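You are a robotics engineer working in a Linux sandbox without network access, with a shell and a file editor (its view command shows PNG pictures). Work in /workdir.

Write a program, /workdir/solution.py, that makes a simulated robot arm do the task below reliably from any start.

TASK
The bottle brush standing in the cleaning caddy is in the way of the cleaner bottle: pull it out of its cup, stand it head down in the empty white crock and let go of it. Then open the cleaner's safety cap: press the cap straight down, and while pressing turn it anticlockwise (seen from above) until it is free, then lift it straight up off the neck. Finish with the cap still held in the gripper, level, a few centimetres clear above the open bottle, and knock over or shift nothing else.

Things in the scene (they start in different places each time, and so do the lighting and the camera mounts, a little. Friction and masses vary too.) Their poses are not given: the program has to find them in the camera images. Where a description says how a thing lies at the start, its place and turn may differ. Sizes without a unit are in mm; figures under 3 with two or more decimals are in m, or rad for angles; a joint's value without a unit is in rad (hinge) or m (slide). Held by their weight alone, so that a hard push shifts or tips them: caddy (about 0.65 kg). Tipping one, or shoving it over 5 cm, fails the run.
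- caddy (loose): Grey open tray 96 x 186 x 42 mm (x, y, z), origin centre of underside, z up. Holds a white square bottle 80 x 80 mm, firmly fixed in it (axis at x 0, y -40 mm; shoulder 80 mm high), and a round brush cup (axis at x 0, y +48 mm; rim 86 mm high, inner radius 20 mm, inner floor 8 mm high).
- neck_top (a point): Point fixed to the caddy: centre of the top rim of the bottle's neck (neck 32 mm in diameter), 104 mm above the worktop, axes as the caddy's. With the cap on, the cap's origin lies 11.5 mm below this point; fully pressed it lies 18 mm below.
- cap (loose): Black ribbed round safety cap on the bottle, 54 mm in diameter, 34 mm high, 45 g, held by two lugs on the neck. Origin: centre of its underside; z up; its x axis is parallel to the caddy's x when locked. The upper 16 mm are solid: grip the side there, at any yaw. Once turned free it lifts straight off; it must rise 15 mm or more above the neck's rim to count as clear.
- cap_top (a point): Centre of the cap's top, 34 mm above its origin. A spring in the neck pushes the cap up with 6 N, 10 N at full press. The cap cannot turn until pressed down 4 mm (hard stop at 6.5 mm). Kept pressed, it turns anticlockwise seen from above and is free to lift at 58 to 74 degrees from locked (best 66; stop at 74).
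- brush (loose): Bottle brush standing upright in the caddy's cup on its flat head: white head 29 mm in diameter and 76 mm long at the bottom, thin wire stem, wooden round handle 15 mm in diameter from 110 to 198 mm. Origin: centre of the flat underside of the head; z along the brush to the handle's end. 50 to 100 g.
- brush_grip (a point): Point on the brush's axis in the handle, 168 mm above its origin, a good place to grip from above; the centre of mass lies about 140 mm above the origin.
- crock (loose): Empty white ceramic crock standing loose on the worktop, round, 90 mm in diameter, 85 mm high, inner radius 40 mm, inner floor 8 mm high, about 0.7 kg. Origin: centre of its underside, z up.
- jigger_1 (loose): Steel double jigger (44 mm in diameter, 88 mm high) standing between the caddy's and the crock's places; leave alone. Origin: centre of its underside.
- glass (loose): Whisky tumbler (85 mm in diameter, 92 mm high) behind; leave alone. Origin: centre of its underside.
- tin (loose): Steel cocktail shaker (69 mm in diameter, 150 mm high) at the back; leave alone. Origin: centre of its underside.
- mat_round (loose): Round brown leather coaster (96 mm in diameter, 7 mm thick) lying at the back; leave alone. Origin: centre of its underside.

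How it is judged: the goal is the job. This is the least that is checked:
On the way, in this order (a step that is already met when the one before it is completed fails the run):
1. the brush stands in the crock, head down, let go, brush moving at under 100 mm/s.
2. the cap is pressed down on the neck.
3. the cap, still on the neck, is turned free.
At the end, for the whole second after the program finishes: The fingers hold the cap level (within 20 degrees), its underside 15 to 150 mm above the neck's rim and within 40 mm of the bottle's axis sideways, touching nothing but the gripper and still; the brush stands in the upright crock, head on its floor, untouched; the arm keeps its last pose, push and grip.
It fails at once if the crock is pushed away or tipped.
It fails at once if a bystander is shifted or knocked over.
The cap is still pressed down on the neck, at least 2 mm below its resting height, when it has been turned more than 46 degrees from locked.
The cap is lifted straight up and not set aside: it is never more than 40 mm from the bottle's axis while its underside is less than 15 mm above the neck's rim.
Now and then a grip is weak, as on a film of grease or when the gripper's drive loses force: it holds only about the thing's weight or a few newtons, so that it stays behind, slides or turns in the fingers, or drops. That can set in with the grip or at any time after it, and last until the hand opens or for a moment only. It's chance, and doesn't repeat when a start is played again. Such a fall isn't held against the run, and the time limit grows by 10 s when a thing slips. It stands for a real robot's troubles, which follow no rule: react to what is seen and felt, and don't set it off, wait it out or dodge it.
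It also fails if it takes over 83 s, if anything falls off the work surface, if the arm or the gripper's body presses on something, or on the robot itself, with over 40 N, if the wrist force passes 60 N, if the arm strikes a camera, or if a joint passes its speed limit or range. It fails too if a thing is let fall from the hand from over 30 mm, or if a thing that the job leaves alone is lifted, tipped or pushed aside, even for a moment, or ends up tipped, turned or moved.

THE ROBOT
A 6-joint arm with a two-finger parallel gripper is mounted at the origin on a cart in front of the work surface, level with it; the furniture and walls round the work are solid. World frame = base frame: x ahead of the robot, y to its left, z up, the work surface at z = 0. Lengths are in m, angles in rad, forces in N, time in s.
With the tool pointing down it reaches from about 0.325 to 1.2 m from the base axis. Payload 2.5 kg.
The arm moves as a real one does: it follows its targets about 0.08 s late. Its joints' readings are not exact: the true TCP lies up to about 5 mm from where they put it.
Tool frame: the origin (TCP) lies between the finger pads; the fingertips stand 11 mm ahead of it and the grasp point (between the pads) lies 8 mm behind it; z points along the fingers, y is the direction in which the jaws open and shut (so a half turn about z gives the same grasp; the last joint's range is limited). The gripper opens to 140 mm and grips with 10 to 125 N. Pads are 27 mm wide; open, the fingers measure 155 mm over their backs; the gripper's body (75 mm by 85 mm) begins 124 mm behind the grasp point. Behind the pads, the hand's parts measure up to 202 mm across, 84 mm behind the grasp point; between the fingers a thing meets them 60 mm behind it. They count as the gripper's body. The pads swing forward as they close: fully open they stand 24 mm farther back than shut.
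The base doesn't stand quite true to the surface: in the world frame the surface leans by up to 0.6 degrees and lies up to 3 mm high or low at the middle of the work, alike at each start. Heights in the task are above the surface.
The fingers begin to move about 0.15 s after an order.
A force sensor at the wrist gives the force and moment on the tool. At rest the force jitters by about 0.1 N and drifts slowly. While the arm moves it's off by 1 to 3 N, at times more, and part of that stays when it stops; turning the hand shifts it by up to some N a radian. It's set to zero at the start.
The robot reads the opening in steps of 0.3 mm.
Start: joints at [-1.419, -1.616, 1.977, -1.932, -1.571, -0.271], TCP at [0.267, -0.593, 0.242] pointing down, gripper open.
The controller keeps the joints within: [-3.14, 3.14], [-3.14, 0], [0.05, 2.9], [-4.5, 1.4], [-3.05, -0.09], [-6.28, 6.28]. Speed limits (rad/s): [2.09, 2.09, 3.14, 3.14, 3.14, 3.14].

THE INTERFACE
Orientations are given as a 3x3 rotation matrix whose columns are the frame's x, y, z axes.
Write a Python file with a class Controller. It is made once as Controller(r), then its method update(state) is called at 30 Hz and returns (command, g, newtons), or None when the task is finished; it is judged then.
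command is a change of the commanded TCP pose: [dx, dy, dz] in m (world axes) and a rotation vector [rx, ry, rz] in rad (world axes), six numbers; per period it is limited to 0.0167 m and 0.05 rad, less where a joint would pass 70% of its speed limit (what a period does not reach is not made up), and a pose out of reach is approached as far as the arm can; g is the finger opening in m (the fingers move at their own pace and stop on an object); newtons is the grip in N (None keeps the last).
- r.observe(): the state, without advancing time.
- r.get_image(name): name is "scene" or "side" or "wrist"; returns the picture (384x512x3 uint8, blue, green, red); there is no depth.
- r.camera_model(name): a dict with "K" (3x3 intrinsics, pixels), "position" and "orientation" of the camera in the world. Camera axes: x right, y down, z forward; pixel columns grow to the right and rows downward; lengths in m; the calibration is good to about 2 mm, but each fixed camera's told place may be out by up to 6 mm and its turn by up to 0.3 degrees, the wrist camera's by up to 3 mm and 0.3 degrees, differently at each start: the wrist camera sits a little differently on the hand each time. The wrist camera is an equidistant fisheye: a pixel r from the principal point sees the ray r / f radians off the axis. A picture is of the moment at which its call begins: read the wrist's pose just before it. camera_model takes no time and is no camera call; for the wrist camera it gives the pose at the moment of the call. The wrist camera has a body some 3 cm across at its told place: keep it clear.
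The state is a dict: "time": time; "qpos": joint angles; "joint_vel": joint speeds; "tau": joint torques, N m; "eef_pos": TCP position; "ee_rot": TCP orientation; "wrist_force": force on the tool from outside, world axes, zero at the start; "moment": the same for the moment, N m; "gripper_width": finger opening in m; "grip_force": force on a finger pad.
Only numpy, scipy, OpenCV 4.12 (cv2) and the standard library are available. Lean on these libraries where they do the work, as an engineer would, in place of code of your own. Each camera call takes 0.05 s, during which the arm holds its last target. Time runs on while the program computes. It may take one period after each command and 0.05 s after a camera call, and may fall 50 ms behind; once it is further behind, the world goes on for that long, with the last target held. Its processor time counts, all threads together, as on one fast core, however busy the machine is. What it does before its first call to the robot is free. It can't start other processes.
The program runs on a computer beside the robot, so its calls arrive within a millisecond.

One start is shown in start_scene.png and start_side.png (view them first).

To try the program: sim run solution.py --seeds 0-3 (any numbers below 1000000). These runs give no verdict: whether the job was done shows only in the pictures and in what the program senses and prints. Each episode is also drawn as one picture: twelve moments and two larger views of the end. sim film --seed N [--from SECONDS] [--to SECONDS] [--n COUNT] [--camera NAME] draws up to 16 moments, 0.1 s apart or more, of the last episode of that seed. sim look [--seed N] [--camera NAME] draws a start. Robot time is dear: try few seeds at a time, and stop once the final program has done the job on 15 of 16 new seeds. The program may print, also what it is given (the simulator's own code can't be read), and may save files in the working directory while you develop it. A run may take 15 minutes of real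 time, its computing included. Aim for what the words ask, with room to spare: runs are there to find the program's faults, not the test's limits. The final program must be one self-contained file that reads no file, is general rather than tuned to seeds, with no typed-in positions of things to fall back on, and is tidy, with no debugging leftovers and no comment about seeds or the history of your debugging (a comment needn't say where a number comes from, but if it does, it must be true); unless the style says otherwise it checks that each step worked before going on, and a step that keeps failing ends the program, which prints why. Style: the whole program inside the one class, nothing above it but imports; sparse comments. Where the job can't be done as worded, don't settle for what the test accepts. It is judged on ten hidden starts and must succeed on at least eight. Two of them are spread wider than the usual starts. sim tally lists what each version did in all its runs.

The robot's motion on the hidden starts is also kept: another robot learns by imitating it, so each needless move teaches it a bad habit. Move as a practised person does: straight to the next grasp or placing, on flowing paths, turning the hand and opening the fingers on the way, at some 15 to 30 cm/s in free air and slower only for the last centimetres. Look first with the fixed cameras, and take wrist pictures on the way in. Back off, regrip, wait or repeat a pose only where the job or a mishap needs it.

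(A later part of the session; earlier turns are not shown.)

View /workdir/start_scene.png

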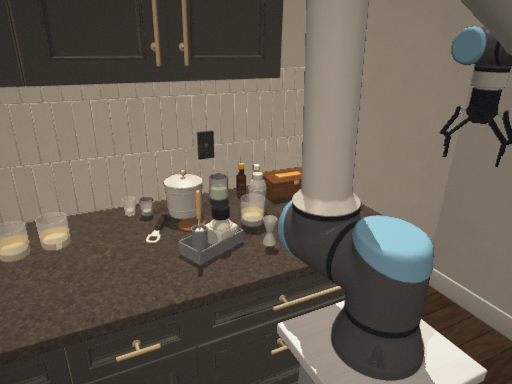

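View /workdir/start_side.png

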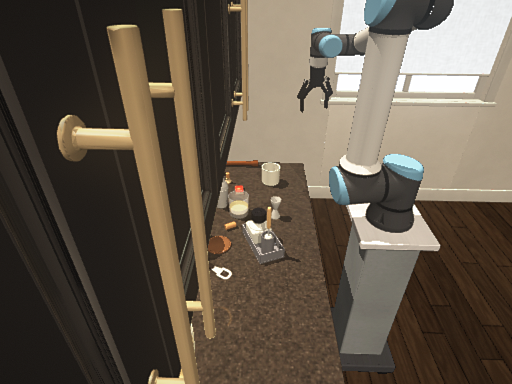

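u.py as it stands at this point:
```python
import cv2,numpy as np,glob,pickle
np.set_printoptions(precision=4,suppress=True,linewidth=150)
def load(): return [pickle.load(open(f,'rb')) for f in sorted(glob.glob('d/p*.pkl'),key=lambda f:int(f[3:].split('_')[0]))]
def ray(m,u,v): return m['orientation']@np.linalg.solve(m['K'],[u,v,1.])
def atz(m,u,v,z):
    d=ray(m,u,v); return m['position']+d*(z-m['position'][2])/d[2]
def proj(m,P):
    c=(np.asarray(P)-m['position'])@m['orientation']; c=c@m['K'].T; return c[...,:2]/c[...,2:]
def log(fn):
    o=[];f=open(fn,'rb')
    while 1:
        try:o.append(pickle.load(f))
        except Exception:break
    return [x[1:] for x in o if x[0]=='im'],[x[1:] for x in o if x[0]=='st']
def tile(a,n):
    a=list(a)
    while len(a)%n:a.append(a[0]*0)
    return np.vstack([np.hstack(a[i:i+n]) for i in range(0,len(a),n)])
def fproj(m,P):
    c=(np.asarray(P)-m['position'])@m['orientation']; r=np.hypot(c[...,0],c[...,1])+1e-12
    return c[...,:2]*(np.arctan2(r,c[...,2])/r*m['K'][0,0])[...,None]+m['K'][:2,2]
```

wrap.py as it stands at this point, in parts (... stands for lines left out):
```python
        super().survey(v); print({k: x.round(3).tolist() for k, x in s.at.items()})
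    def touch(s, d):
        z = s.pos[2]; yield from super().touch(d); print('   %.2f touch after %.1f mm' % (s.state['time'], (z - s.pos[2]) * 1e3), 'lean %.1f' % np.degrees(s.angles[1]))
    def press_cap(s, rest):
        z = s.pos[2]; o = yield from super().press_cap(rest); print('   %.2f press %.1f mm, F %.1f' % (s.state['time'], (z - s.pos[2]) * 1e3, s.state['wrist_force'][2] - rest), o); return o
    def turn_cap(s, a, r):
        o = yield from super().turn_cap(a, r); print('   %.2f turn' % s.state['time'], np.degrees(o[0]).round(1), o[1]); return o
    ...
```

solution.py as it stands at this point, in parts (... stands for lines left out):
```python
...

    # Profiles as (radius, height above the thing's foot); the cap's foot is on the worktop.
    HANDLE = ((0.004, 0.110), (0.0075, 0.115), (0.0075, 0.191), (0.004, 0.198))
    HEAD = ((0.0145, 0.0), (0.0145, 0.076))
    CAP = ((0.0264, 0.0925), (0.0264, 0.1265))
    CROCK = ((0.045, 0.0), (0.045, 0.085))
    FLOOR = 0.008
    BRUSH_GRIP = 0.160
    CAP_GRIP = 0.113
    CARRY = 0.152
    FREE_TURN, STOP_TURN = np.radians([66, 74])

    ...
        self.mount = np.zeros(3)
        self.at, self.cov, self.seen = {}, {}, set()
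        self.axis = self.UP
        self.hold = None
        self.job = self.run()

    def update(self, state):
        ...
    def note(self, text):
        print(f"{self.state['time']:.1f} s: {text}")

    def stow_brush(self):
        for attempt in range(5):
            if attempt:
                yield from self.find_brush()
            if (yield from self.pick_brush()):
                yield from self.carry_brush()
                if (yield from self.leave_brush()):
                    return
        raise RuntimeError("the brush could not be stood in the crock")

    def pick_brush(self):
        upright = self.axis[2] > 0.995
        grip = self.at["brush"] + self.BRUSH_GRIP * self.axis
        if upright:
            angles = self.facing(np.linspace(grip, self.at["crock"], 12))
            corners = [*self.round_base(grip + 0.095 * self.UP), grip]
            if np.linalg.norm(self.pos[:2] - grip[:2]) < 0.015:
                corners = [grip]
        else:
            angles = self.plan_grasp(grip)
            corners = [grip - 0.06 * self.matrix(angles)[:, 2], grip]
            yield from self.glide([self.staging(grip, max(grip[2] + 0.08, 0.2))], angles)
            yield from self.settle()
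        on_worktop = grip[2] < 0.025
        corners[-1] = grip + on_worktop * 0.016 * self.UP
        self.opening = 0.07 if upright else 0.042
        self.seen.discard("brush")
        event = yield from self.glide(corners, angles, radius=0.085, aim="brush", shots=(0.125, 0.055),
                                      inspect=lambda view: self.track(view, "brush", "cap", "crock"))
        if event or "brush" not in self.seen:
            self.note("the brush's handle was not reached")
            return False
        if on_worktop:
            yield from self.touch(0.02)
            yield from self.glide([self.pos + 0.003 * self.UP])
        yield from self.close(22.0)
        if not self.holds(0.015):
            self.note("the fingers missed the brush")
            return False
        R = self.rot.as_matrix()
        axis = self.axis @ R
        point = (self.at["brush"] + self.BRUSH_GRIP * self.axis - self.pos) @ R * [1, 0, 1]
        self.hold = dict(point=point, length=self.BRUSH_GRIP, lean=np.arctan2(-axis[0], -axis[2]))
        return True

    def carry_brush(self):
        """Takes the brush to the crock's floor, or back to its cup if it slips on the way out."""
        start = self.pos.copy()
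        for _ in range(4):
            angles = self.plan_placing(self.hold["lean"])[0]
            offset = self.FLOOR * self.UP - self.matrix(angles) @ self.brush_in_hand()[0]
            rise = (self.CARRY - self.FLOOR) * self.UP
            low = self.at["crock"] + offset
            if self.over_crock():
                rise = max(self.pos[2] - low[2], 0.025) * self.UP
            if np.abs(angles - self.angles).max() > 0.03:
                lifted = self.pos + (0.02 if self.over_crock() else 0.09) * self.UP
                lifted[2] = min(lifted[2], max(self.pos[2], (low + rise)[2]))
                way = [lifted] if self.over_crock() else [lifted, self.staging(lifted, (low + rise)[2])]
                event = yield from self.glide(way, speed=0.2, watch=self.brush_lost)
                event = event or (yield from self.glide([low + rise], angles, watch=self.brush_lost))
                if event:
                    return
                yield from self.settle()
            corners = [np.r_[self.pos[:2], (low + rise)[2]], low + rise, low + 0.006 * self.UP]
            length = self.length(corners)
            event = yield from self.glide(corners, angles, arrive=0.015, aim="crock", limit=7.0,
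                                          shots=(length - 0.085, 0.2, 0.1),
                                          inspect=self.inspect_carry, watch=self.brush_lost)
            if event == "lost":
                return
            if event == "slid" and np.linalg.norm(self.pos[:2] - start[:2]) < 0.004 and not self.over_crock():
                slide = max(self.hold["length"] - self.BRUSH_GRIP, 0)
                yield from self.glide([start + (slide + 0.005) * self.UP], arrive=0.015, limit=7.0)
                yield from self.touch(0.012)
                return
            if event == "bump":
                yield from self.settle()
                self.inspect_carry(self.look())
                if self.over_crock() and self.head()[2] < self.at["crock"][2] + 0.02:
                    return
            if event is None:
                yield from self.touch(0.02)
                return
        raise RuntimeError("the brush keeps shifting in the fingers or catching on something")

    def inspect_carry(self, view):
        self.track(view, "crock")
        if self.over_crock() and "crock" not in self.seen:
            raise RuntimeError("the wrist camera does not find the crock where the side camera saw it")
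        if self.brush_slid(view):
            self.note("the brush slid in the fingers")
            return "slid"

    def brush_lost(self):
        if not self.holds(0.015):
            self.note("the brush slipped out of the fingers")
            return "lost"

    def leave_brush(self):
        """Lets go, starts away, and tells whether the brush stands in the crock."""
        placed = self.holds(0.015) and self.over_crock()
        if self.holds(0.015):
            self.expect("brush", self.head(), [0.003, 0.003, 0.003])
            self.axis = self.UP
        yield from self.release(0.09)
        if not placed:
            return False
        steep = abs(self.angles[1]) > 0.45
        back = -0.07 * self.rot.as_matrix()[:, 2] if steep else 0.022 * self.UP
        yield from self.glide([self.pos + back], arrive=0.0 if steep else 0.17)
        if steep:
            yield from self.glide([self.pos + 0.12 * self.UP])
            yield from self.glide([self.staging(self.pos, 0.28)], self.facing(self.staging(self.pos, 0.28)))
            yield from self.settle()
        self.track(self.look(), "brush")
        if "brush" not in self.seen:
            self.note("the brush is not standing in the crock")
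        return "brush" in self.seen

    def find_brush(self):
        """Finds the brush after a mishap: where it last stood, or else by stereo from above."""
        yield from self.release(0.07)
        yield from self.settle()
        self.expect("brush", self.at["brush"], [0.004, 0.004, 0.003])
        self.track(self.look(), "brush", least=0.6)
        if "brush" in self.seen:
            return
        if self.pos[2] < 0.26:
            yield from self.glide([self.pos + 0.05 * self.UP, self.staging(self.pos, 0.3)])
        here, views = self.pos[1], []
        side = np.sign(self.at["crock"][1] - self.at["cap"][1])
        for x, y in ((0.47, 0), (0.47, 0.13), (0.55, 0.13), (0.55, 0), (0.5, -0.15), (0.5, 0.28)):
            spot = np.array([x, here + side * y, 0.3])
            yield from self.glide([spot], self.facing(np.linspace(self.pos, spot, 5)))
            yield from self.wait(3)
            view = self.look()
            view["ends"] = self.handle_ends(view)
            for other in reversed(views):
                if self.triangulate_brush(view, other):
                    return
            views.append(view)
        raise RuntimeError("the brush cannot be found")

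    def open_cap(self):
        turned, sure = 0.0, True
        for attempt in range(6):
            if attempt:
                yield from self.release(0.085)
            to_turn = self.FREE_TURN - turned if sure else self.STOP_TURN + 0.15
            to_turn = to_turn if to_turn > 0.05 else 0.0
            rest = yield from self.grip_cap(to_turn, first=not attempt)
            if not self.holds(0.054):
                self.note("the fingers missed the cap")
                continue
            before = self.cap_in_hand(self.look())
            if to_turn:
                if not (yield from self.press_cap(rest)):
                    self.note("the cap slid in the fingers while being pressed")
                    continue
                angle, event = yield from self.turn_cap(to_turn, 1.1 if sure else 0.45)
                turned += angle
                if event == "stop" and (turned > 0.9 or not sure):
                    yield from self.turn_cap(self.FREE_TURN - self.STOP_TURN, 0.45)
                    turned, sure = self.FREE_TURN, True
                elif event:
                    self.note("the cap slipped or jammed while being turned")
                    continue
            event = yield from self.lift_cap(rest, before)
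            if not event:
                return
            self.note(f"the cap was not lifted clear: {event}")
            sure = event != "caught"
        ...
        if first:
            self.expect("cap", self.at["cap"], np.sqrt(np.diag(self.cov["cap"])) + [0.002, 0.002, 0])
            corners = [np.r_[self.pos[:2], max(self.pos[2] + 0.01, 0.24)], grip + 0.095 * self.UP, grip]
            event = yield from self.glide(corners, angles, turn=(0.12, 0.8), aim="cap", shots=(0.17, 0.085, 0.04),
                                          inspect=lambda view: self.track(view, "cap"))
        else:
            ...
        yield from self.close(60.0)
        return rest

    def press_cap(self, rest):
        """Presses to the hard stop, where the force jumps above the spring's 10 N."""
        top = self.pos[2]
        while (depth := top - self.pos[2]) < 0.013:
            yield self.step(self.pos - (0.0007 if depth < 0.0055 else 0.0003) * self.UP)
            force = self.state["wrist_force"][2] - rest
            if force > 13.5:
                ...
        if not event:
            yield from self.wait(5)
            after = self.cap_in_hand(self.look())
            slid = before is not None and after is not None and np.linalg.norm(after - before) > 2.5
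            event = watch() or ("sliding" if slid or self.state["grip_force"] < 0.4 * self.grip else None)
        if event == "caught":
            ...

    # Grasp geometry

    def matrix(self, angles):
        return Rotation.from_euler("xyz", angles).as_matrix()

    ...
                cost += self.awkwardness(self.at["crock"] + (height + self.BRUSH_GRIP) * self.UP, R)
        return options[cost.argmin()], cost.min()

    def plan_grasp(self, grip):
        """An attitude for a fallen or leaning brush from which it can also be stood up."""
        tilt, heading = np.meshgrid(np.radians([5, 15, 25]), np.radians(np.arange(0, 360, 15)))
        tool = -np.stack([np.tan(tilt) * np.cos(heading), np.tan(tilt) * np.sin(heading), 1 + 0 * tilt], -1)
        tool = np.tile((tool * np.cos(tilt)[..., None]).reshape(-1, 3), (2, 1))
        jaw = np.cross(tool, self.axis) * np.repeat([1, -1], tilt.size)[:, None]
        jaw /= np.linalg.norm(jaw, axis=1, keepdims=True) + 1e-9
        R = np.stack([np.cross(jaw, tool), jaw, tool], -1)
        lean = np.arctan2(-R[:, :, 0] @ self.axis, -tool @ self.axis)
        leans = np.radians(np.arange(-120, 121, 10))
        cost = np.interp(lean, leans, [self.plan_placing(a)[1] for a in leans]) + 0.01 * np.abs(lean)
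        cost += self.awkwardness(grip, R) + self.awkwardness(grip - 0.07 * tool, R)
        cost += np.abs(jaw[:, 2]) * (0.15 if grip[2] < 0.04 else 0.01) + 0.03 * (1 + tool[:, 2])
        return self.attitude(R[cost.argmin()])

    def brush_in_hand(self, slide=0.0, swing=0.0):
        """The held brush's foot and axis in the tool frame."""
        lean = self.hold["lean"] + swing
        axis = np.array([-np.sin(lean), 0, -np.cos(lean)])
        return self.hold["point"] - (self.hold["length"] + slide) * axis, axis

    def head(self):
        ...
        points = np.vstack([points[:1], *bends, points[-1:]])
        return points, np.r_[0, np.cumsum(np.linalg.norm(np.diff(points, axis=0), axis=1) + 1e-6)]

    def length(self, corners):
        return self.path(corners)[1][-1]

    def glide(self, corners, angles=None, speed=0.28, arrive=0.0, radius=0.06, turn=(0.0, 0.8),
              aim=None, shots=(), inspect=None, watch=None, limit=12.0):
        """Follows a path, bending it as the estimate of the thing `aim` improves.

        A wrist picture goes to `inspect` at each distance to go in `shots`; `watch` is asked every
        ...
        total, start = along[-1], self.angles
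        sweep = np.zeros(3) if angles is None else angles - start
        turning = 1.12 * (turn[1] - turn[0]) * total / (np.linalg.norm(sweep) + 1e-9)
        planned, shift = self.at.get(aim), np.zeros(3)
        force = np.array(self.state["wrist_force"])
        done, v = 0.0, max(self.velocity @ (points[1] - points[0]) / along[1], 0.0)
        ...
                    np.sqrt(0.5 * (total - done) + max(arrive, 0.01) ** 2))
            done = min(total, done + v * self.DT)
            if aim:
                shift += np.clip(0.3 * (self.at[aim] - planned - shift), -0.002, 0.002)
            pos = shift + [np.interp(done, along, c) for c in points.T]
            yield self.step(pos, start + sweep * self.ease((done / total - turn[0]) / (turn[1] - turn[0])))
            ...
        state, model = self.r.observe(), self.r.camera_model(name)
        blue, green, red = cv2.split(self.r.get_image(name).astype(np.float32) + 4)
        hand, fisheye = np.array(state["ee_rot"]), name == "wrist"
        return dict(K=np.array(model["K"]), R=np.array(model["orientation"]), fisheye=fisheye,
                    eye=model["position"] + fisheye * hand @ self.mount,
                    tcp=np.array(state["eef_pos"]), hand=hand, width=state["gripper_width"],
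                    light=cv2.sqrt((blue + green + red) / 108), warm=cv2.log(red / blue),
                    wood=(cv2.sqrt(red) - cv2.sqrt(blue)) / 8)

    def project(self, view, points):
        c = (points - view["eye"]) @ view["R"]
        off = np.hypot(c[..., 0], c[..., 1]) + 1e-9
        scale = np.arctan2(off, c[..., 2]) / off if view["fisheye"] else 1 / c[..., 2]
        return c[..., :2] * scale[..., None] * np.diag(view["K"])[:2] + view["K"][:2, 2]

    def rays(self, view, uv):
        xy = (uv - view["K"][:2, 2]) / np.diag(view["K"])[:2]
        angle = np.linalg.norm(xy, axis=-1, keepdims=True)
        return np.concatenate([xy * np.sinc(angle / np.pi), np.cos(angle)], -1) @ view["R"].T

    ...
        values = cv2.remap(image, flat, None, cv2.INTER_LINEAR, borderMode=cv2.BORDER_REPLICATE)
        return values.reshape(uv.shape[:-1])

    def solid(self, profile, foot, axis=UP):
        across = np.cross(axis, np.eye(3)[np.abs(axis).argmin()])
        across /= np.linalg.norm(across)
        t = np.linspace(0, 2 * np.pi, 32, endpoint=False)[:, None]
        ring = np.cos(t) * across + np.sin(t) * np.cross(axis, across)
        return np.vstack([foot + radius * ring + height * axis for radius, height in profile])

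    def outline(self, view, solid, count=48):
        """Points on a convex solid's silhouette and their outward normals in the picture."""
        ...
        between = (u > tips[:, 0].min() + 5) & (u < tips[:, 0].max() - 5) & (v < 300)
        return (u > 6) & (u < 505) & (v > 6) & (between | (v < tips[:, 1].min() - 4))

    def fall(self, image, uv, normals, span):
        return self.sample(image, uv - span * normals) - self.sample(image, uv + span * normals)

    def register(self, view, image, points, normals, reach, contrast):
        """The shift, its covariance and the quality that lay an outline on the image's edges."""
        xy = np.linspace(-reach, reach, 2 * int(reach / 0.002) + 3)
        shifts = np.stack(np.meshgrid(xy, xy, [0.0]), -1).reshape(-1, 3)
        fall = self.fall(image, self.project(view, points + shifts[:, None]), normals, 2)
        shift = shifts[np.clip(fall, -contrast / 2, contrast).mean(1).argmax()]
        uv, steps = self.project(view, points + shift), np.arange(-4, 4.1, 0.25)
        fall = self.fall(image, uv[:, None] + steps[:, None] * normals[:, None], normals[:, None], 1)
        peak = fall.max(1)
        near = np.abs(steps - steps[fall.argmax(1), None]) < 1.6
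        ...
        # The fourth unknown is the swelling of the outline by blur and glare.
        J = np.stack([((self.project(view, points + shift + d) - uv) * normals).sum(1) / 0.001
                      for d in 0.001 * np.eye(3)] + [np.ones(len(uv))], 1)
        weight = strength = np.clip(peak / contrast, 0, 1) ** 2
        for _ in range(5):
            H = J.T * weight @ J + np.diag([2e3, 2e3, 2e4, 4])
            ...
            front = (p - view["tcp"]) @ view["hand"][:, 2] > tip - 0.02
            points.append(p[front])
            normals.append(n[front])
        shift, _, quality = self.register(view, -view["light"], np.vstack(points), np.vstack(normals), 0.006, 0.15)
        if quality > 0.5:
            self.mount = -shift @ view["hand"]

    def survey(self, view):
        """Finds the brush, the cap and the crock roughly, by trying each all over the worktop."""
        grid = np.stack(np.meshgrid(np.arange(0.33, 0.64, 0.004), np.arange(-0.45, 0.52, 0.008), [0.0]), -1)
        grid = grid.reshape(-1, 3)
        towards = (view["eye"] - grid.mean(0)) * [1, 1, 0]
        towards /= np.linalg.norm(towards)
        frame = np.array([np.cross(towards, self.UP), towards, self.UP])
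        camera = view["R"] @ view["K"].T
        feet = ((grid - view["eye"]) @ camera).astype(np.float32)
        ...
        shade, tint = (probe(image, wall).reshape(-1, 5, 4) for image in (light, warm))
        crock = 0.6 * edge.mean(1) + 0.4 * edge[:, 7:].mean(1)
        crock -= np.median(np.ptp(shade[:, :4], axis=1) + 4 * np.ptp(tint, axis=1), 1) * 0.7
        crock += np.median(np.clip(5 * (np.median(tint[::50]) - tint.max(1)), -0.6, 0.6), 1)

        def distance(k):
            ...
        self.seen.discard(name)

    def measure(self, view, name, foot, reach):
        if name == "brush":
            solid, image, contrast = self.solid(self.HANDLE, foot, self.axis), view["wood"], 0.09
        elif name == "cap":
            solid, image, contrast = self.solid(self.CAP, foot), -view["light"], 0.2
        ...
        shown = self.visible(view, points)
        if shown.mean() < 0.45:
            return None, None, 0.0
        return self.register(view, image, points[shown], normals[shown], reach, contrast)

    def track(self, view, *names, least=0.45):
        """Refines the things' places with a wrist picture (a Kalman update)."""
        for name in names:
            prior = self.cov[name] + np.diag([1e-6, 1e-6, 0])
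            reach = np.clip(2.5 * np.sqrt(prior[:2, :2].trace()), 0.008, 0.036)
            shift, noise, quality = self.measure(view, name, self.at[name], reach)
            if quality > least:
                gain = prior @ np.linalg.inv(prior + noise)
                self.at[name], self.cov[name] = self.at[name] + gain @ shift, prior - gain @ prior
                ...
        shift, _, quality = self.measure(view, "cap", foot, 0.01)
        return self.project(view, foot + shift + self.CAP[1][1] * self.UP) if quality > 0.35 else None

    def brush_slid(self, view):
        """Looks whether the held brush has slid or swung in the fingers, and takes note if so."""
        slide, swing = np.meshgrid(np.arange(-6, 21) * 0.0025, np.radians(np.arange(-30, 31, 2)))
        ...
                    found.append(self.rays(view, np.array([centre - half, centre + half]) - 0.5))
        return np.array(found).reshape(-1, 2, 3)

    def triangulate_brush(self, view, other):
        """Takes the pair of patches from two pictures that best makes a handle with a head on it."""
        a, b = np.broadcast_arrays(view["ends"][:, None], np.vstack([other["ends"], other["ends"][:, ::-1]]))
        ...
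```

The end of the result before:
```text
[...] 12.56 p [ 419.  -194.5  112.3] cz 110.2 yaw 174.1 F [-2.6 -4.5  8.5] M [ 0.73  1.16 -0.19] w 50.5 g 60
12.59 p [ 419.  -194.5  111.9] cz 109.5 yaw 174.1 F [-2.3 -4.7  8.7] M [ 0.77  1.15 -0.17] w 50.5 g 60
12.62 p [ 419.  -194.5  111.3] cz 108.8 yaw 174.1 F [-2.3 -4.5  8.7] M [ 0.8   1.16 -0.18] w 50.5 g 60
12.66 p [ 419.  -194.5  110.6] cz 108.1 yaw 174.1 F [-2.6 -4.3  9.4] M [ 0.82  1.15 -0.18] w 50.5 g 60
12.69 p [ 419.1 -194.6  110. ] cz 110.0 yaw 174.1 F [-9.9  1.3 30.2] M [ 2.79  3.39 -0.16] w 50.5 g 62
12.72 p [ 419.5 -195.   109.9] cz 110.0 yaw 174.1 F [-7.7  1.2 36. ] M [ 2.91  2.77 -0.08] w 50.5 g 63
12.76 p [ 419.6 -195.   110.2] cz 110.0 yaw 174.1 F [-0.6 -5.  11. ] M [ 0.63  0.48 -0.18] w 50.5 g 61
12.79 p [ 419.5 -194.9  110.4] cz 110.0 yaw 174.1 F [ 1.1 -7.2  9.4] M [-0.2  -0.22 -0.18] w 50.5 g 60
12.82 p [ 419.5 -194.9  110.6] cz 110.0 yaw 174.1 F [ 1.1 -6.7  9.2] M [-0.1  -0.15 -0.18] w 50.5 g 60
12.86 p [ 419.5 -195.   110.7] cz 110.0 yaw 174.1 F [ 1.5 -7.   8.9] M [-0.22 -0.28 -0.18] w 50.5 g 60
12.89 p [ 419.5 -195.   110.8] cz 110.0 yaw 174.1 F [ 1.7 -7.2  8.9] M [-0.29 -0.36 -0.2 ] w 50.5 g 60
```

```bash
cd /workdir; python3 - <<'E'
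s=open('solution.py').read()
def rep(a,b):
    global s
    assert s.count(a)==1,(a,s.count(a)); s=s.replace(a,b)
def cut(a,b,new):
    global s
    i=s.index(a); j=s.index(b,i) if b else len(s); s=s[:i]+new+s[j:]

cut("    def stow_brush(self):","    def open_cap(self):",'''    def stow_brush(self):
        for attempt in range(5):
            if attempt:
                yield from self.find_brush()
            reach = self.reach_found_brush() if attempt else self.reach_brush()
            if (yield from reach) and (yield from self.grip_brush()):
                yield from self.carry_brush()
                if (yield from self.leave_brush()):
                    return
        raise RuntimeError("the brush could not be stood in the crock")

    def reach_brush(self):
        grip = self.at["brush"] + self.BRUSH_GRIP * self.UP
        self.opening = 0.07
        event = yield from self.glide(
            [*self.round_base(grip + 0.095 * self.UP), grip], self.facing(np.linspace(grip, self.at["crock"], 12)),
            radius=0.085, aim=lambda: self.at["brush"], shots=(0.115, 0.05),
            inspect=lambda view: self.track(view, "brush", "cap", "crock"))
        if event or "brush" not in self.seen:
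            self.note("the brush's handle was not reached")
            return False
        return True

    def reach_found_brush(self):
        """Goes to a brush that stands, leans or lies wherever a mishap left it."""
        if self.axis[2] > 0.98:
            self.axis = self.unit(self.axis * [1, 0, 1])  # the closing jaws right it sideways
            grip = self.at["brush"] + self.BRUSH_GRIP * self.axis
            near = np.linalg.norm(self.pos[:2] - grip[:2]) < 0.03
            angles = self.facing(np.linspace(grip, self.at["crock"], 12)) if near else self.facing(grip)
            self.opening = 0.08
            return not (yield from self.glide([grip] if near else [grip + 0.08 * self.UP, grip], angles))
        grip = self.at["brush"] + self.BRUSH_GRIP * self.axis
        angles = self.plan_grasp(grip)
        tool = self.matrix(angles)[:, 2]
        self.opening = 0.045
        yield from self.glide([self.staging(grip, 0.28)], angles)
        yield from self.settle()
        before = grip - 0.07 * tool
        if (yield from self.glide([self.staging(grip, before[2] + 0.06), before], speed=0.2)):
            return False
        yield from self.settle()
        self.views.append(self.look())
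        if self.fit_brush(self.views, *self.brush_guesses(0.005, 0.05)) < 0.5:
            return False
        grip = self.at["brush"] + self.BRUSH_GRIP * self.axis
        lying = grip[2] < 0.022
        if (yield from self.glide([np.r_[grip[:2], 0.024] if lying else grip], speed=0.08, limit=5.0)):
            return False
        if lying:
            yield from self.touch(0.022)
            yield from self.glide([self.pos + 0.003 * self.UP])
        return True

    def grip_brush(self):
        yield from self.close(22.0)
        if not self.holds(0.015):
            self.note("the fingers missed the brush")
            return False
        R = self.rot.as_matrix()
        axis = self.axis @ R
        point = (self.at["brush"] + self.BRUSH_GRIP * self.axis - self.pos) @ R * [1, 0, 1]
        self.hold = dict(point=point, length=self.BRUSH_GRIP, lean=np.arctan2(-axis[0], -axis[2]))
        return True

    def carry_brush(self):
        """Takes the brush to the crock's floor, or back into its cup if it slides on the way out."""
        start, upright = self.pos.copy(), self.axis[2] > 0.98
        for attempt in range(4):
            angles = self.plan_placing(self.hold["lean"])[0]

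            def stood():
                return self.at["crock"] + self.FLOOR * self.UP - self.matrix(angles) @ self.brush_in_hand()[0]

            height = stood()[2] + self.CARRY
            if attempt or self.over_crock():
                height = max(self.pos[2], stood()[2] + (0.025 if self.over_crock() else 0.1))
            above = np.r_[stood()[:2], height]
            lifted = np.r_[self.pos[:2], height]
            if np.abs(angles - self.angles).max() > (0.05 if self.over_crock() else 0.25):
                lifted[2] = min(height, self.pos[2] + (0.015 if self.over_crock() else 0.08))
                way = [lifted] if self.over_crock() or attempt else [lifted, self.staging(lifted, height)]
                if ((yield from self.glide(way, speed=0.2, watch=self.brush_lost))
                        or (yield from self.glide([above], angles, speed=0.2, watch=self.brush_lost))):
                    return
                yield from self.settle()
                lifted = above
            corners = [lifted, above, stood() + 0.005 * self.UP]
            first_look = self.path(corners)[1][-1] - (0.085 if upright and not attempt else 0.0)
            event = yield from self.glide(corners, angles, arrive=0.015, turn=(0.25, 0.7), aim=stood, limit=7.0,
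                                          shots=(first_look, 0.2, 0.1), watch=self.brush_lost,
                                          inspect=lambda view: self.inspect_carry(view, start))
            if event == "stuck":
                slide = max(self.hold["length"] - self.BRUSH_GRIP, 0)
                event = yield from self.glide([start + (slide + 0.003) * self.UP], arrive=0.015, limit=7.0)
                if not event:
                    yield from self.touch(0.012)
                return
            if event == "bump":
                yield from self.settle()
                self.brush_moved(self.look())
                if self.over_crock() and self.head()[2] < self.at["crock"][2] + 0.025:
                    return
            if event is None:
                yield from self.touch(0.018)
            if event in (None, "lost"):
                return
        raise RuntimeError("the brush keeps swinging in the fingers or catching on something")

    def inspect_carry(self, view, start):
        self.track(view, "crock")
        if self.over_crock() and "crock" not in self.seen:
            raise RuntimeError("the wrist camera does not find the crock where the side camera saw it")
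        lean = self.hold["lean"]
        if self.brush_moved(view):
            self.note("the brush slid in the fingers")
            if np.linalg.norm(self.pos[:2] - start[:2]) < 0.004 and not self.over_crock():
                return "stuck"
            if abs(self.hold["lean"] - lean) > 0.06:
                return "swung"

    def brush_lost(self):
        if not self.holds(0.015):
            self.note("the brush slipped out of the fingers")
            return "lost"

    def leave_brush(self):
        """Lets go, starts away, and tells whether the brush stands in the crock."""
        if self.over_crock():
            self.at["brush"] = np.r_[self.head()[:2], self.at["crock"][2] + self.FLOOR]
        placed = self.holds(0.015) and self.over_crock()
        yield from self.release(0.09)
        if not placed:
            return False
        self.axis = self.UP
        if abs(self.angles[1]) < 0.45:
            yield from self.glide([self.pos + 0.022 * self.UP], arrive=0.17)
        else:
            back = self.pos - 0.06 * self.rot.as_matrix()[:, 2]
            yield from self.glide([back, np.r_[back[:2], 0.28]])
            above = np.r_[self.at["crock"][:2], 0.28]
            yield from self.glide([above], self.facing(above))
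            yield from self.settle()
        stands = self.fit_brush([self.look()], *self.brush_guesses(0.004, 0.03, 300), rounds=2) > 0.55
        if not stands or self.axis[2] < 0.99:
            self.note("the brush is not standing upright in the crock")
            return False
        return True

    def find_brush(self):
        """Finds the brush after a mishap: where it last stood, or else from several places above."""
        yield from self.release(0.08)
        yield from self.settle()
        yield from self.wait(15)
        self.axis, self.views = self.UP, [self.look()]
        if self.fit_brush(self.views, *self.brush_guesses(0.003, 0.08)) > 0.65 and self.axis[2] > 0.98:
            return
        if self.pos[2] < 0.26:
            yield from self.glide([self.pos - 0.06 * self.rot.as_matrix()[:, 2], self.staging(self.pos, 0.3)])
        here, self.views = self.pos[1], []
        side = np.sign(self.at["crock"][1] - self.at["cap"][1])
        for x, y in ((0.46, 0), (0.54, 0.09), (0.47, 0.2), (0.55, -0.05), (0.47, -0.17)):
            spot = np.array([x, np.clip(here + side * y, -0.45, 0.45), 0.3])
            yield from self.glide([spot], self.facing(np.linspace(self.pos, spot, 5)))
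            yield from self.wait(3)
            self.views = self.views[-1:] + [self.look()]
            if len(self.views) > 1 and self.fit_brush(self.views, *self.wood_guesses(self.views[-1])) > 0.72:
                return
        raise RuntimeError("the brush cannot be found")

''')
rep('''aim="cap", shots''','''aim=lambda: self.at["cap"],
                                          shots''')
rep("planned, shift = self.at.get(aim), np.zeros(3)","planned, shift = aim and aim(), np.zeros(3)")
rep("(self.at[aim] - planned - shift)","(aim() - planned - shift)")
rep("bending it as the estimate of the thing `aim` improves.","shifting it along with the point that `aim` gives.")
cut("    def length(self, corners):","    def glide(","")
rep("CARRY = 0.152","CARRY = 0.144")
rep("    HEAD = ((0.0145, 0.0), (0.0145, 0.076))\n","")
rep("        self.hold = None\n","        self.hold, self.views = None, []\n        self.random = np.random.default_rng(0)\n")
rep('''        return self.attitude(R[cost.argmin()])
''','''        if cost.min() > 0.1:
            raise RuntimeError("the brush lies where the hand cannot safely pick it up")
        return self.attitude(R[cost.argmin()])
''')
rep('''        jaw = np.cross(tool, self.axis) * np.repeat([1, -1], tilt.size)[:, None]
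        jaw /= np.linalg.norm(jaw, axis=1, keepdims=True) + 1e-9
''','''        jaw = self.unit(np.cross(tool, self.axis)) * np.repeat([1, -1], tilt.size)[:, None]
''')
rep('''    def matrix(self, angles):''','''    def unit(self, v):
        return v / (np.linalg.norm(v, axis=-1, keepdims=True) + 1e-12)

    def matrix(self, angles):''')
rep('''        axis = np.array([-np.sin(lean), 0, -np.cos(lean)])
        return self.hold["point"] - (self.hold["length"] + slide) * axis, axis''','''        axis = np.stack([-np.sin(lean), 0 * lean, -np.cos(lean)], -1)
        return self.hold["point"] - np.expand_dims(self.hold["length"] + slide, -1) * axis, axis''')
rep('''        return dict(K=np.array(model["K"])''','''        view = dict(K=np.array(model["K"])''')
rep('''cv2.sqrt(blue)) / 8)
''','''cv2.sqrt(blue)) / 8)
        spots = self.worktop(0.03, 0.03)
        uv = self.project(view, spots[self.visible(view, spots)] if fisheye else spots)
        view["usual"] = {key: np.median(self.sample(view[key], uv)) if len(uv) else 0.0
                         for key in ("light", "warm", "wood")}
        return view

    def worktop(self, dx, dy):
        """A grid over the part of the worktop that the arm can serve."""
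        return np.stack(np.meshgrid(np.arange(0.33, 0.64, dx), np.arange(-0.45, 0.52, dy), [0.0]), -1).reshape(-1, 3)
''')
cut("        grid = np.stack(np.meshgrid(np.arange(0.33, 0.64, 0.004)","        towards = (view","        grid = self.worktop(0.004, 0.008)\n")
rep('''        towards = (view["eye"] - grid.mean(0)) * [1, 1, 0]
        towards /= np.linalg.norm(towards)
''','''        towards = self.unit((view["eye"] - grid.mean(0)) * [1, 1, 0])
''')
rep("np.median(tint[::50])",'view["usual"]["warm"]')
rep('''    def solid(self, profile, foot, axis=UP):
        across = np.cross(axis, np.eye(3)[np.abs(axis).argmin()])
        across /= np.linalg.norm(across)
        t = np.linspace(0, 2 * np.pi, 32, endpoint=False)[:, None]
        ring = np.cos(t) * across + np.sin(t) * np.cross(axis, across)
        return np.vstack([foot + radius * ring + height * axis for radius, height in profile])
''','''    def solid(self, profile, foot):
        t = np.linspace(0, 2 * np.pi, 32, endpoint=False)
        ring = np.c_[np.cos(t), np.sin(t), 0 * t]
        return np.vstack([foot + radius * ring + height * self.UP for radius, height in profile])
''')
cut("    def fall(self","        xy = np.linspace(-reach",'''    def woodiness(self, view, warm, wood):
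        return np.clip(np.maximum((warm - view["usual"]["warm"]) / 0.18, (wood - view["usual"]["wood"]) / 0.1), 0, 1)

    def edge(self, view, kind, uv, normals, span):
        """How clearly (1 is clear) something dark, pale or wooden ends at these pixels."""
        inner, outer = uv - span * normals, uv + span * normals
        fall = (self.sample(view["light"], inner) - self.sample(view["light"], outer)) / 0.2
        if kind != "wooden":
            return fall if kind == "pale" else -fall
        warm = self.sample(view["warm"], inner)
        change = np.hypot(fall / 1.5, (warm - self.sample(view["warm"], outer)) / 0.13)
        return change * self.woodiness(view, warm, self.sample(view["wood"], inner))

    def register(self, view, kind, points, normals, reach):
        """The shift, its covariance and the quality that lay an outline on the picture's edges."""
''')
rep("fall = self.fall(image, self.project(view, points + shifts[:, None]), normals, 2)","fall = self.edge(view, kind, self.project(view, points + shifts[:, None]), normals, 2)")
rep("np.clip(fall, -contrast / 2, contrast)","np.clip(fall, -0.5, 1.2)")
rep("self.fall(image, uv[:, None] +","self.edge(view, kind, uv[:, None] +")
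rep("np.clip(peak / contrast, 0, 1)","np.clip(peak, 0, 1)")
rep('''self.register(view, -view["light"], np.vstack(points), np.vstack(normals), 0.006, 0.15)''','''self.register(view, "dark", np.vstack(points), np.vstack(normals), 0.006)''')
cut('        if name == "brush":\n            solid','        shown =','''        profile, kind = {"brush": (self.HANDLE, "wooden"), "cap": (self.CAP, "dark"), "crock": (self.CROCK, "pale")}[name]
        points, normals = self.outline(view, self.solid(profile, foot))
''')
rep("self.register(view, image, points[shown], normals[shown], reach, contrast)","self.register(view, kind, points[shown], normals[shown], reach)")
rep("def track(self, view, *names, least=0.45):","def track(self, view, *names):")
rep("quality > least","quality > 0.45")
cut("    def brush_slid(self",None,'''    def brush_score(self, view, foot, axis, span=2.0):
        """How well each pose of the brush shows a wooden handle and a white head: about 1 at best."""
        heights = np.r_[np.linspace(0.1175, 0.1905, 5), 0.02, 0.045, 0.068]
        centres = foot[:, None] + heights[:, None] * axis[:, None]
        uv = self.project(view, centres)
        radius = 0.0075 * view["K"][0, 0] / np.linalg.norm(centres - view["eye"], axis=-1)
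        along = self.unit(uv[:, 4] - uv[:, 0])
        station = np.r_[0:5, 0:5, 0, 0, 0, 4, 4, 4]
        angle = np.radians([90] * 5 + [-90] * 5 + [145, 180, 215, -35, 0, 35])[:, None]
        normals = np.cos(angle) * along[:, None] + np.sin(angle) * (along[:, ::-1] * [-1, 1])[:, None]
        handle = self.edge(view, "wooden", uv[:, station] + radius[:, station, None] * normals, normals, span)
        cool = np.clip((view["usual"]["warm"] - self.sample(view["warm"], uv[:, 5:])) / 0.15, 0, 1)
        pale = np.clip((self.sample(view["light"], uv[:, 5:]) / view["usual"]["light"] - 0.9) / 0.2, 0, 1)
        inside = (np.abs(uv[:, :5] - [256, 192]) < [256, 192]).all((1, 2))
        return inside * (0.8 * np.tanh(handle / 1.5).mean(1) + 0.2 * (cool * pale).mean(1))

    def brush_moved(self, view):
        """Looks whether the held brush has slid or swung in the fingers, and takes note if so."""
        slide, swing = (a.ravel() for a in np.meshgrid(np.arange(-4, 21) * 0.0025, np.radians(np.arange(-30, 31, 2))))
        foot, axis = self.brush_in_hand(slide, swing)
        score = self.brush_score(view, view["tcp"] + foot @ view["hand"].T, axis @ view["hand"].T)
        best = score.argmax()
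        if score[best] < score[(np.abs(slide) < 0.008) & (np.abs(swing) < 0.06)].max() + 0.08:
            return False
        self.hold["length"] += slide[best]
        self.hold["lean"] += swing[best]
        return True

    def brush_guesses(self, shift, tilt, count=3000):
        """Poses scattered round the brush's last known one."""
        foot = self.at["brush"] + self.random.normal(0, shift, (count, 3)) * [1, 1, 0.5]
        return foot, self.unit(self.axis + self.random.normal(0, tilt, (count, 3)))

    def wood_guesses(self, view, count=30000):
        """Poses that put the handle's middle on some wood-coloured pixel; half of them lie flat."""
        rows, columns = np.nonzero(self.woodiness(view, view["warm"], view["wood"]) > 0.8)
        if not len(rows):
            return self.brush_guesses(0.05, 0.5)
        pick = self.random.integers(len(rows), size=10 * count)
        rays = self.rays(view, np.c_[columns[pick], rows[pick]])
        flat = self.random.random(len(pick)) < 0.5
        height = np.where(flat, 0.01, self.random.uniform(0.01, 0.17, len(pick)))
        middle = view["eye"] + rays * ((height - view["eye"][2]) / rays[:, 2])[:, None]
        rise = np.where(flat, -0.06, np.minimum((height - self.random.uniform(0.005, 0.09, len(pick))) / 0.154, 1))
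        heading = self.random.uniform(0, 2 * np.pi, len(pick))
        axis = np.c_[np.sqrt(1 - rise ** 2)[:, None] * np.c_[np.cos(heading), np.sin(heading)], rise]
        keep = np.flatnonzero(self.reachable(middle))[:count]
        return middle[keep] - 0.154 * axis[keep], axis[keep]

    def reachable(self, p):
        return (p[:, 0] > 0.32) & (p[:, 0] < 0.72) & (np.abs(p[:, 1] - 0.05) < 0.5) & (p[:, 2] > 0)

    def fit_brush(self, views, foot, axis, rounds=9):
        """Breeds the best of the guessed poses; adopts the winner if plausible and returns its score."""
        count, anchored = min(len(foot), 3000), len(views) == 1
        for spread in np.r_[0.8 ** np.arange(rounds), 0]:
            score = np.mean([self.brush_score(view, foot, axis, 2 + spread) for view in views], 0)
            score = score * (self.reachable(foot + 0.154 * axis) & (foot[:, 2] > -0.005))
            if anchored:  # one picture gives no depth, so the foot is taken to be about where it was
                score = score - 0.02 * np.square((foot - self.at["brush"]) / 0.005).sum(1)
            best = np.argsort(-score)[:max(int(0.07 * spread * count), 10)]
            parents = np.r_[best, self.random.choice(best, count)]
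            jitter = self.random.normal(0, spread, (2, len(parents), 3)) * (np.arange(len(parents)) >= len(best))[:, None]
            turned = self.unit(axis[parents] + (0.015 if anchored else 0.1) * jitter[0])
            foot = foot[parents] + (0.002 * jitter[1] if anchored else 0.005 * jitter[1] + 0.154 * (axis[parents] - turned))
            axis = turned
        if score.max() > 0.5:
            self.at["brush"], self.axis = foot[0], axis[0]
        return score.max()
''')
rep("(0.0007 if depth < 0.0055 else 0.0003)","(0.0006 if depth < quick else 0.0003)")
rep("def press_cap(self, rest):","def press_cap(self, rest, quick):")
rep("self.press_cap(rest))","self.press_cap(rest, 0.0 if turned else 0.0055))")
rep("slid = before is not None and after is not None and np.linalg.norm(after - before) > 2.5","slid = before is not None and (after is None or np.linalg.norm(after - before) > 2.5)")
open('solution.py','w').write(s)
w=open('wrap.py').read()
w=w.replace("def press_cap(s, rest)","def press_cap(s, rest, q)").replace("press_cap(rest);","press_cap(rest, q);").replace("brush_slid","brush_moved")
i=w.index("    def triangulate_brush"); j=w.index("    def plan_grasp")
w=w[:i]+'''    def fit_brush(s, v, *a, **k):
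        o = super().fit_brush(v, *a, **k); print('   %.2f fit(%d) %.2f' % (s.state['time'], len(v), o), s.at['brush'], s.axis); return o
'''+w[j:]
open('wrap.py','w').write(w)
E
cat > t4.py <<'E'
from u import *
import time,sys
exec(open('solution.py').read().replace("        if score[best] < score[(np","        self.dbg=(score[best],score[best]-score[(np.abs(slide) < 0.008) & (np.abs(swing) < 0.06)].max(),slide[best]*1e3,np.degrees(swing[best]))\n        if score[best] < score[(np"))
class R:
    def set(s,n,st,m,im): s.a=st,m,im
    def observe(s): return s.a[0]
    def camera_model(s,n): return s.a[1]
    def get_image(s,n): return s.a[2]
def setup(f):
    I,S=log(f); r=R(); r.set(*I[0]); c=Controller(r); c.survey(c.look('side')); r.set(*I[1]); c.calibrate(c.look()); return I,S,r,c
if __name__=='__main__':
  for f in sorted(glob.glob('old/*')+glob.glob('logs/*'),key=lambda f:f.split('/')[1])[2:]:
    I,S,r,c=setup(f); print(f,c.mount*1e3); ph=0
    for x in I[2:]:
        r.set(*x); st=x[1]; t=time.process_time(); v=c.look(); w=st['gripper_width']
        if ph==0 and w>.06:
            o=c.measure(v,'brush',c.at['brush'],.036)
            if o[0] is not None: print('  %.2f brush'%st['time'],(c.at['brush']+o[0])*1e3,'q%.2f'%o[2],v['usual']['warm'])
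        elif w<.02:
            ph=1; c.hold=dict(point=np.zeros(3),length=.16,lean=c.attitude(st['ee_rot'])[1]); print('  %.2f'%st['time'],c.brush_moved(v),np.array(c.dbg),'t %.3f'%(time.process_time()-t)); last=st['eef_pos']
        elif ph==1 and st['eef_pos'][2]<.2:
            ph=2; c.at['brush']=np.r_[st['eef_pos'][:2],.008]; c.axis=c.UP; print('  stands',c.fit_brush([v],*c.brush_guesses(.004,.03,300),rounds=2),c.axis,'t %.3f'%(time.process_time()-t))
E
python3 t4.py
```

```text
old/217430_1687.pkl [ 2.2279 -1.4969 -1.2015]
  3.48 brush [527.1014 285.0621   8.7335] q0.80 0.45772952
  3.83 brush [527.0815 283.1568   5.7106] q0.74 0.4522673
  4.88 False [ 0.9928  0.     -2.5     0.    ] t 0.013
  6.57 False [ 0.9851  0.     -2.5     0.    ] t 0.013
  7.12 False [ 0.9877  0.     -2.5     0.    ] t 0.014
  7.47 False [ 0.9909  0.     -2.5     2.    ] t 0.012
  stands 0.14609197494062698 [0. 0. 1.] t 0.017
old/217431_1686.pkl [ 1.2914  1.139  -0.2698]
  3.22 brush [426.6598 148.545    7.9839] q0.82 0.5106421
  3.57 brush [426.7725 147.8673   7.3252] q0.76 0.5081043
  4.58 False [ 0.9507  0.     -2.5     0.    ] t 0.012
  6.10 False [ 0.935  0.    -2.5    0.   ] t 0.011
  6.65 False [0.9741 0.     0.     2.    ] t 0.014
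  7.00 False [0.9757 0.     0.     2.    ] t 0.011
  stands 0.017609496233891887 [0. 0. 1.] t 0.021
old/219045_3814.pkl [ 1.5728 -0.9225  0.5364]
  3.60 brush [402.5044 370.7165  10.4801] q0.88 0.46928352
  3.98 brush [404.9892 370.9169   6.7058] q0.82 0.46950454
  5.53 False [0.9772 0.     0.     2.    ] t 0.011
  8.02 False [0.9194 0.     0.     2.    ] t 0.011
  8.47 False [0.9499 0.     0.     2.    ] t 0.012
  stands 0.9820572286915416 [ 0.0171 -0.0136  0.9998] t 0.017
old/219045_3815.pkl [ 1.2522  0.5885 -1.32  ]
  2.28 brush [ 464.0933 -197.3714    2.1033] q0.69 0.51768327
  3.83 False [0.9403 0.     2.5    2.    ] t 0.013
  5.85 False [0.9161 0.     0.     2.    ] t 0.014
  6.27 False [0.9148 0.     0.     2.    ] t 0.014
  stands 0.9127381364127112 [0.0232 0.0091 0.9997] t 0.016
old/219045_3816.pkl [-1.1961 -1.8749 -0.2085]
  2.42 brush [ 479.7595 -114.3164    4.7857] q0.70 0.45779526
  3.97 False [0.9828 0.     0.     0.    ] t 0.013
  5.72 False [0.9849 0.     0.     0.    ] t 0.013
  6.13 False [0.9802 0.     0.     0.    ] t 0.013
  stands 0.9557741248525292 [0.0122 0.0039 0.9999] t 0.019
logs/219212_3926.pkl [-0.4556 -1.0429 -2.6952]
  2.47 brush [ 457.5255 -136.0702    1.8972] q0.87 0.46737468
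  4.02 True [ 0.7716  0.4307 50.      2.    ] t 0.017
  stands 0.9481262268932942 [ 0.0045 -0.0084  1.    ] t 0.018
  7.83 True [ 0.8091  0.3693 42.5     0.    ] t 0.013
  stands 0.8901558083480487 [-0.1084 -0.0507  0.9928] t 0.017
logs/219212_3928.pkl [ 0.3136 -1.8178  1.4719]
  2.51 brush [ 439.3046 -107.2471    2.1608] q0.79 0.4325104
  4.03 False [0.9821 0.     2.5    0.    ] t 0.012
  4.94 False [0.9913 0.     2.5    0.    ] t 0.013
  5.39 False [0.9861 0.     2.5    0.    ] t 0.013
  stands 0.9745015550185507 [-0.0044 -0.0024  1.    ] t 0.016
logs/219213_3922.pkl [-0.0578 -0.9021  0.5116]
  3.85 brush [486.4728 338.1246   1.8178] q0.84 0.42827857
  5.37 False [0.9891 0.     0.     0.    ] t 0.014
  7.15 False [0.9825 0.     0.     0.    ] t 0.014
  7.60 False [ 0.9896  0.     -2.5     0.    ] t 0.014
  stands 0.9552901917044719 [ 0.001  -0.0033  1.    ] t 0.018
logs/219213_3924.pkl [-2.2043 -1.6023 -1.8879]
  3.38 brush [531.668  190.8763   1.24  ] q0.80 0.518216
  4.90 False [ 0.9093  0.     -2.5     0.    ] t 0.012
  stands 0.856492318242906 [-0.0099 -0.0011  1.    ] t 0.017
  17.60 False [0.9775 0.     0.     2.    ] t 0.013
  17.92 False [0.9776 0.     0.     2.    ] t 0.012
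  18.20 False [0.9353 0.     0.     2.    ] t 0.011
  stands 0.8715317367941257 [-0.0443 -0.0168  0.9989] t 0.015
```

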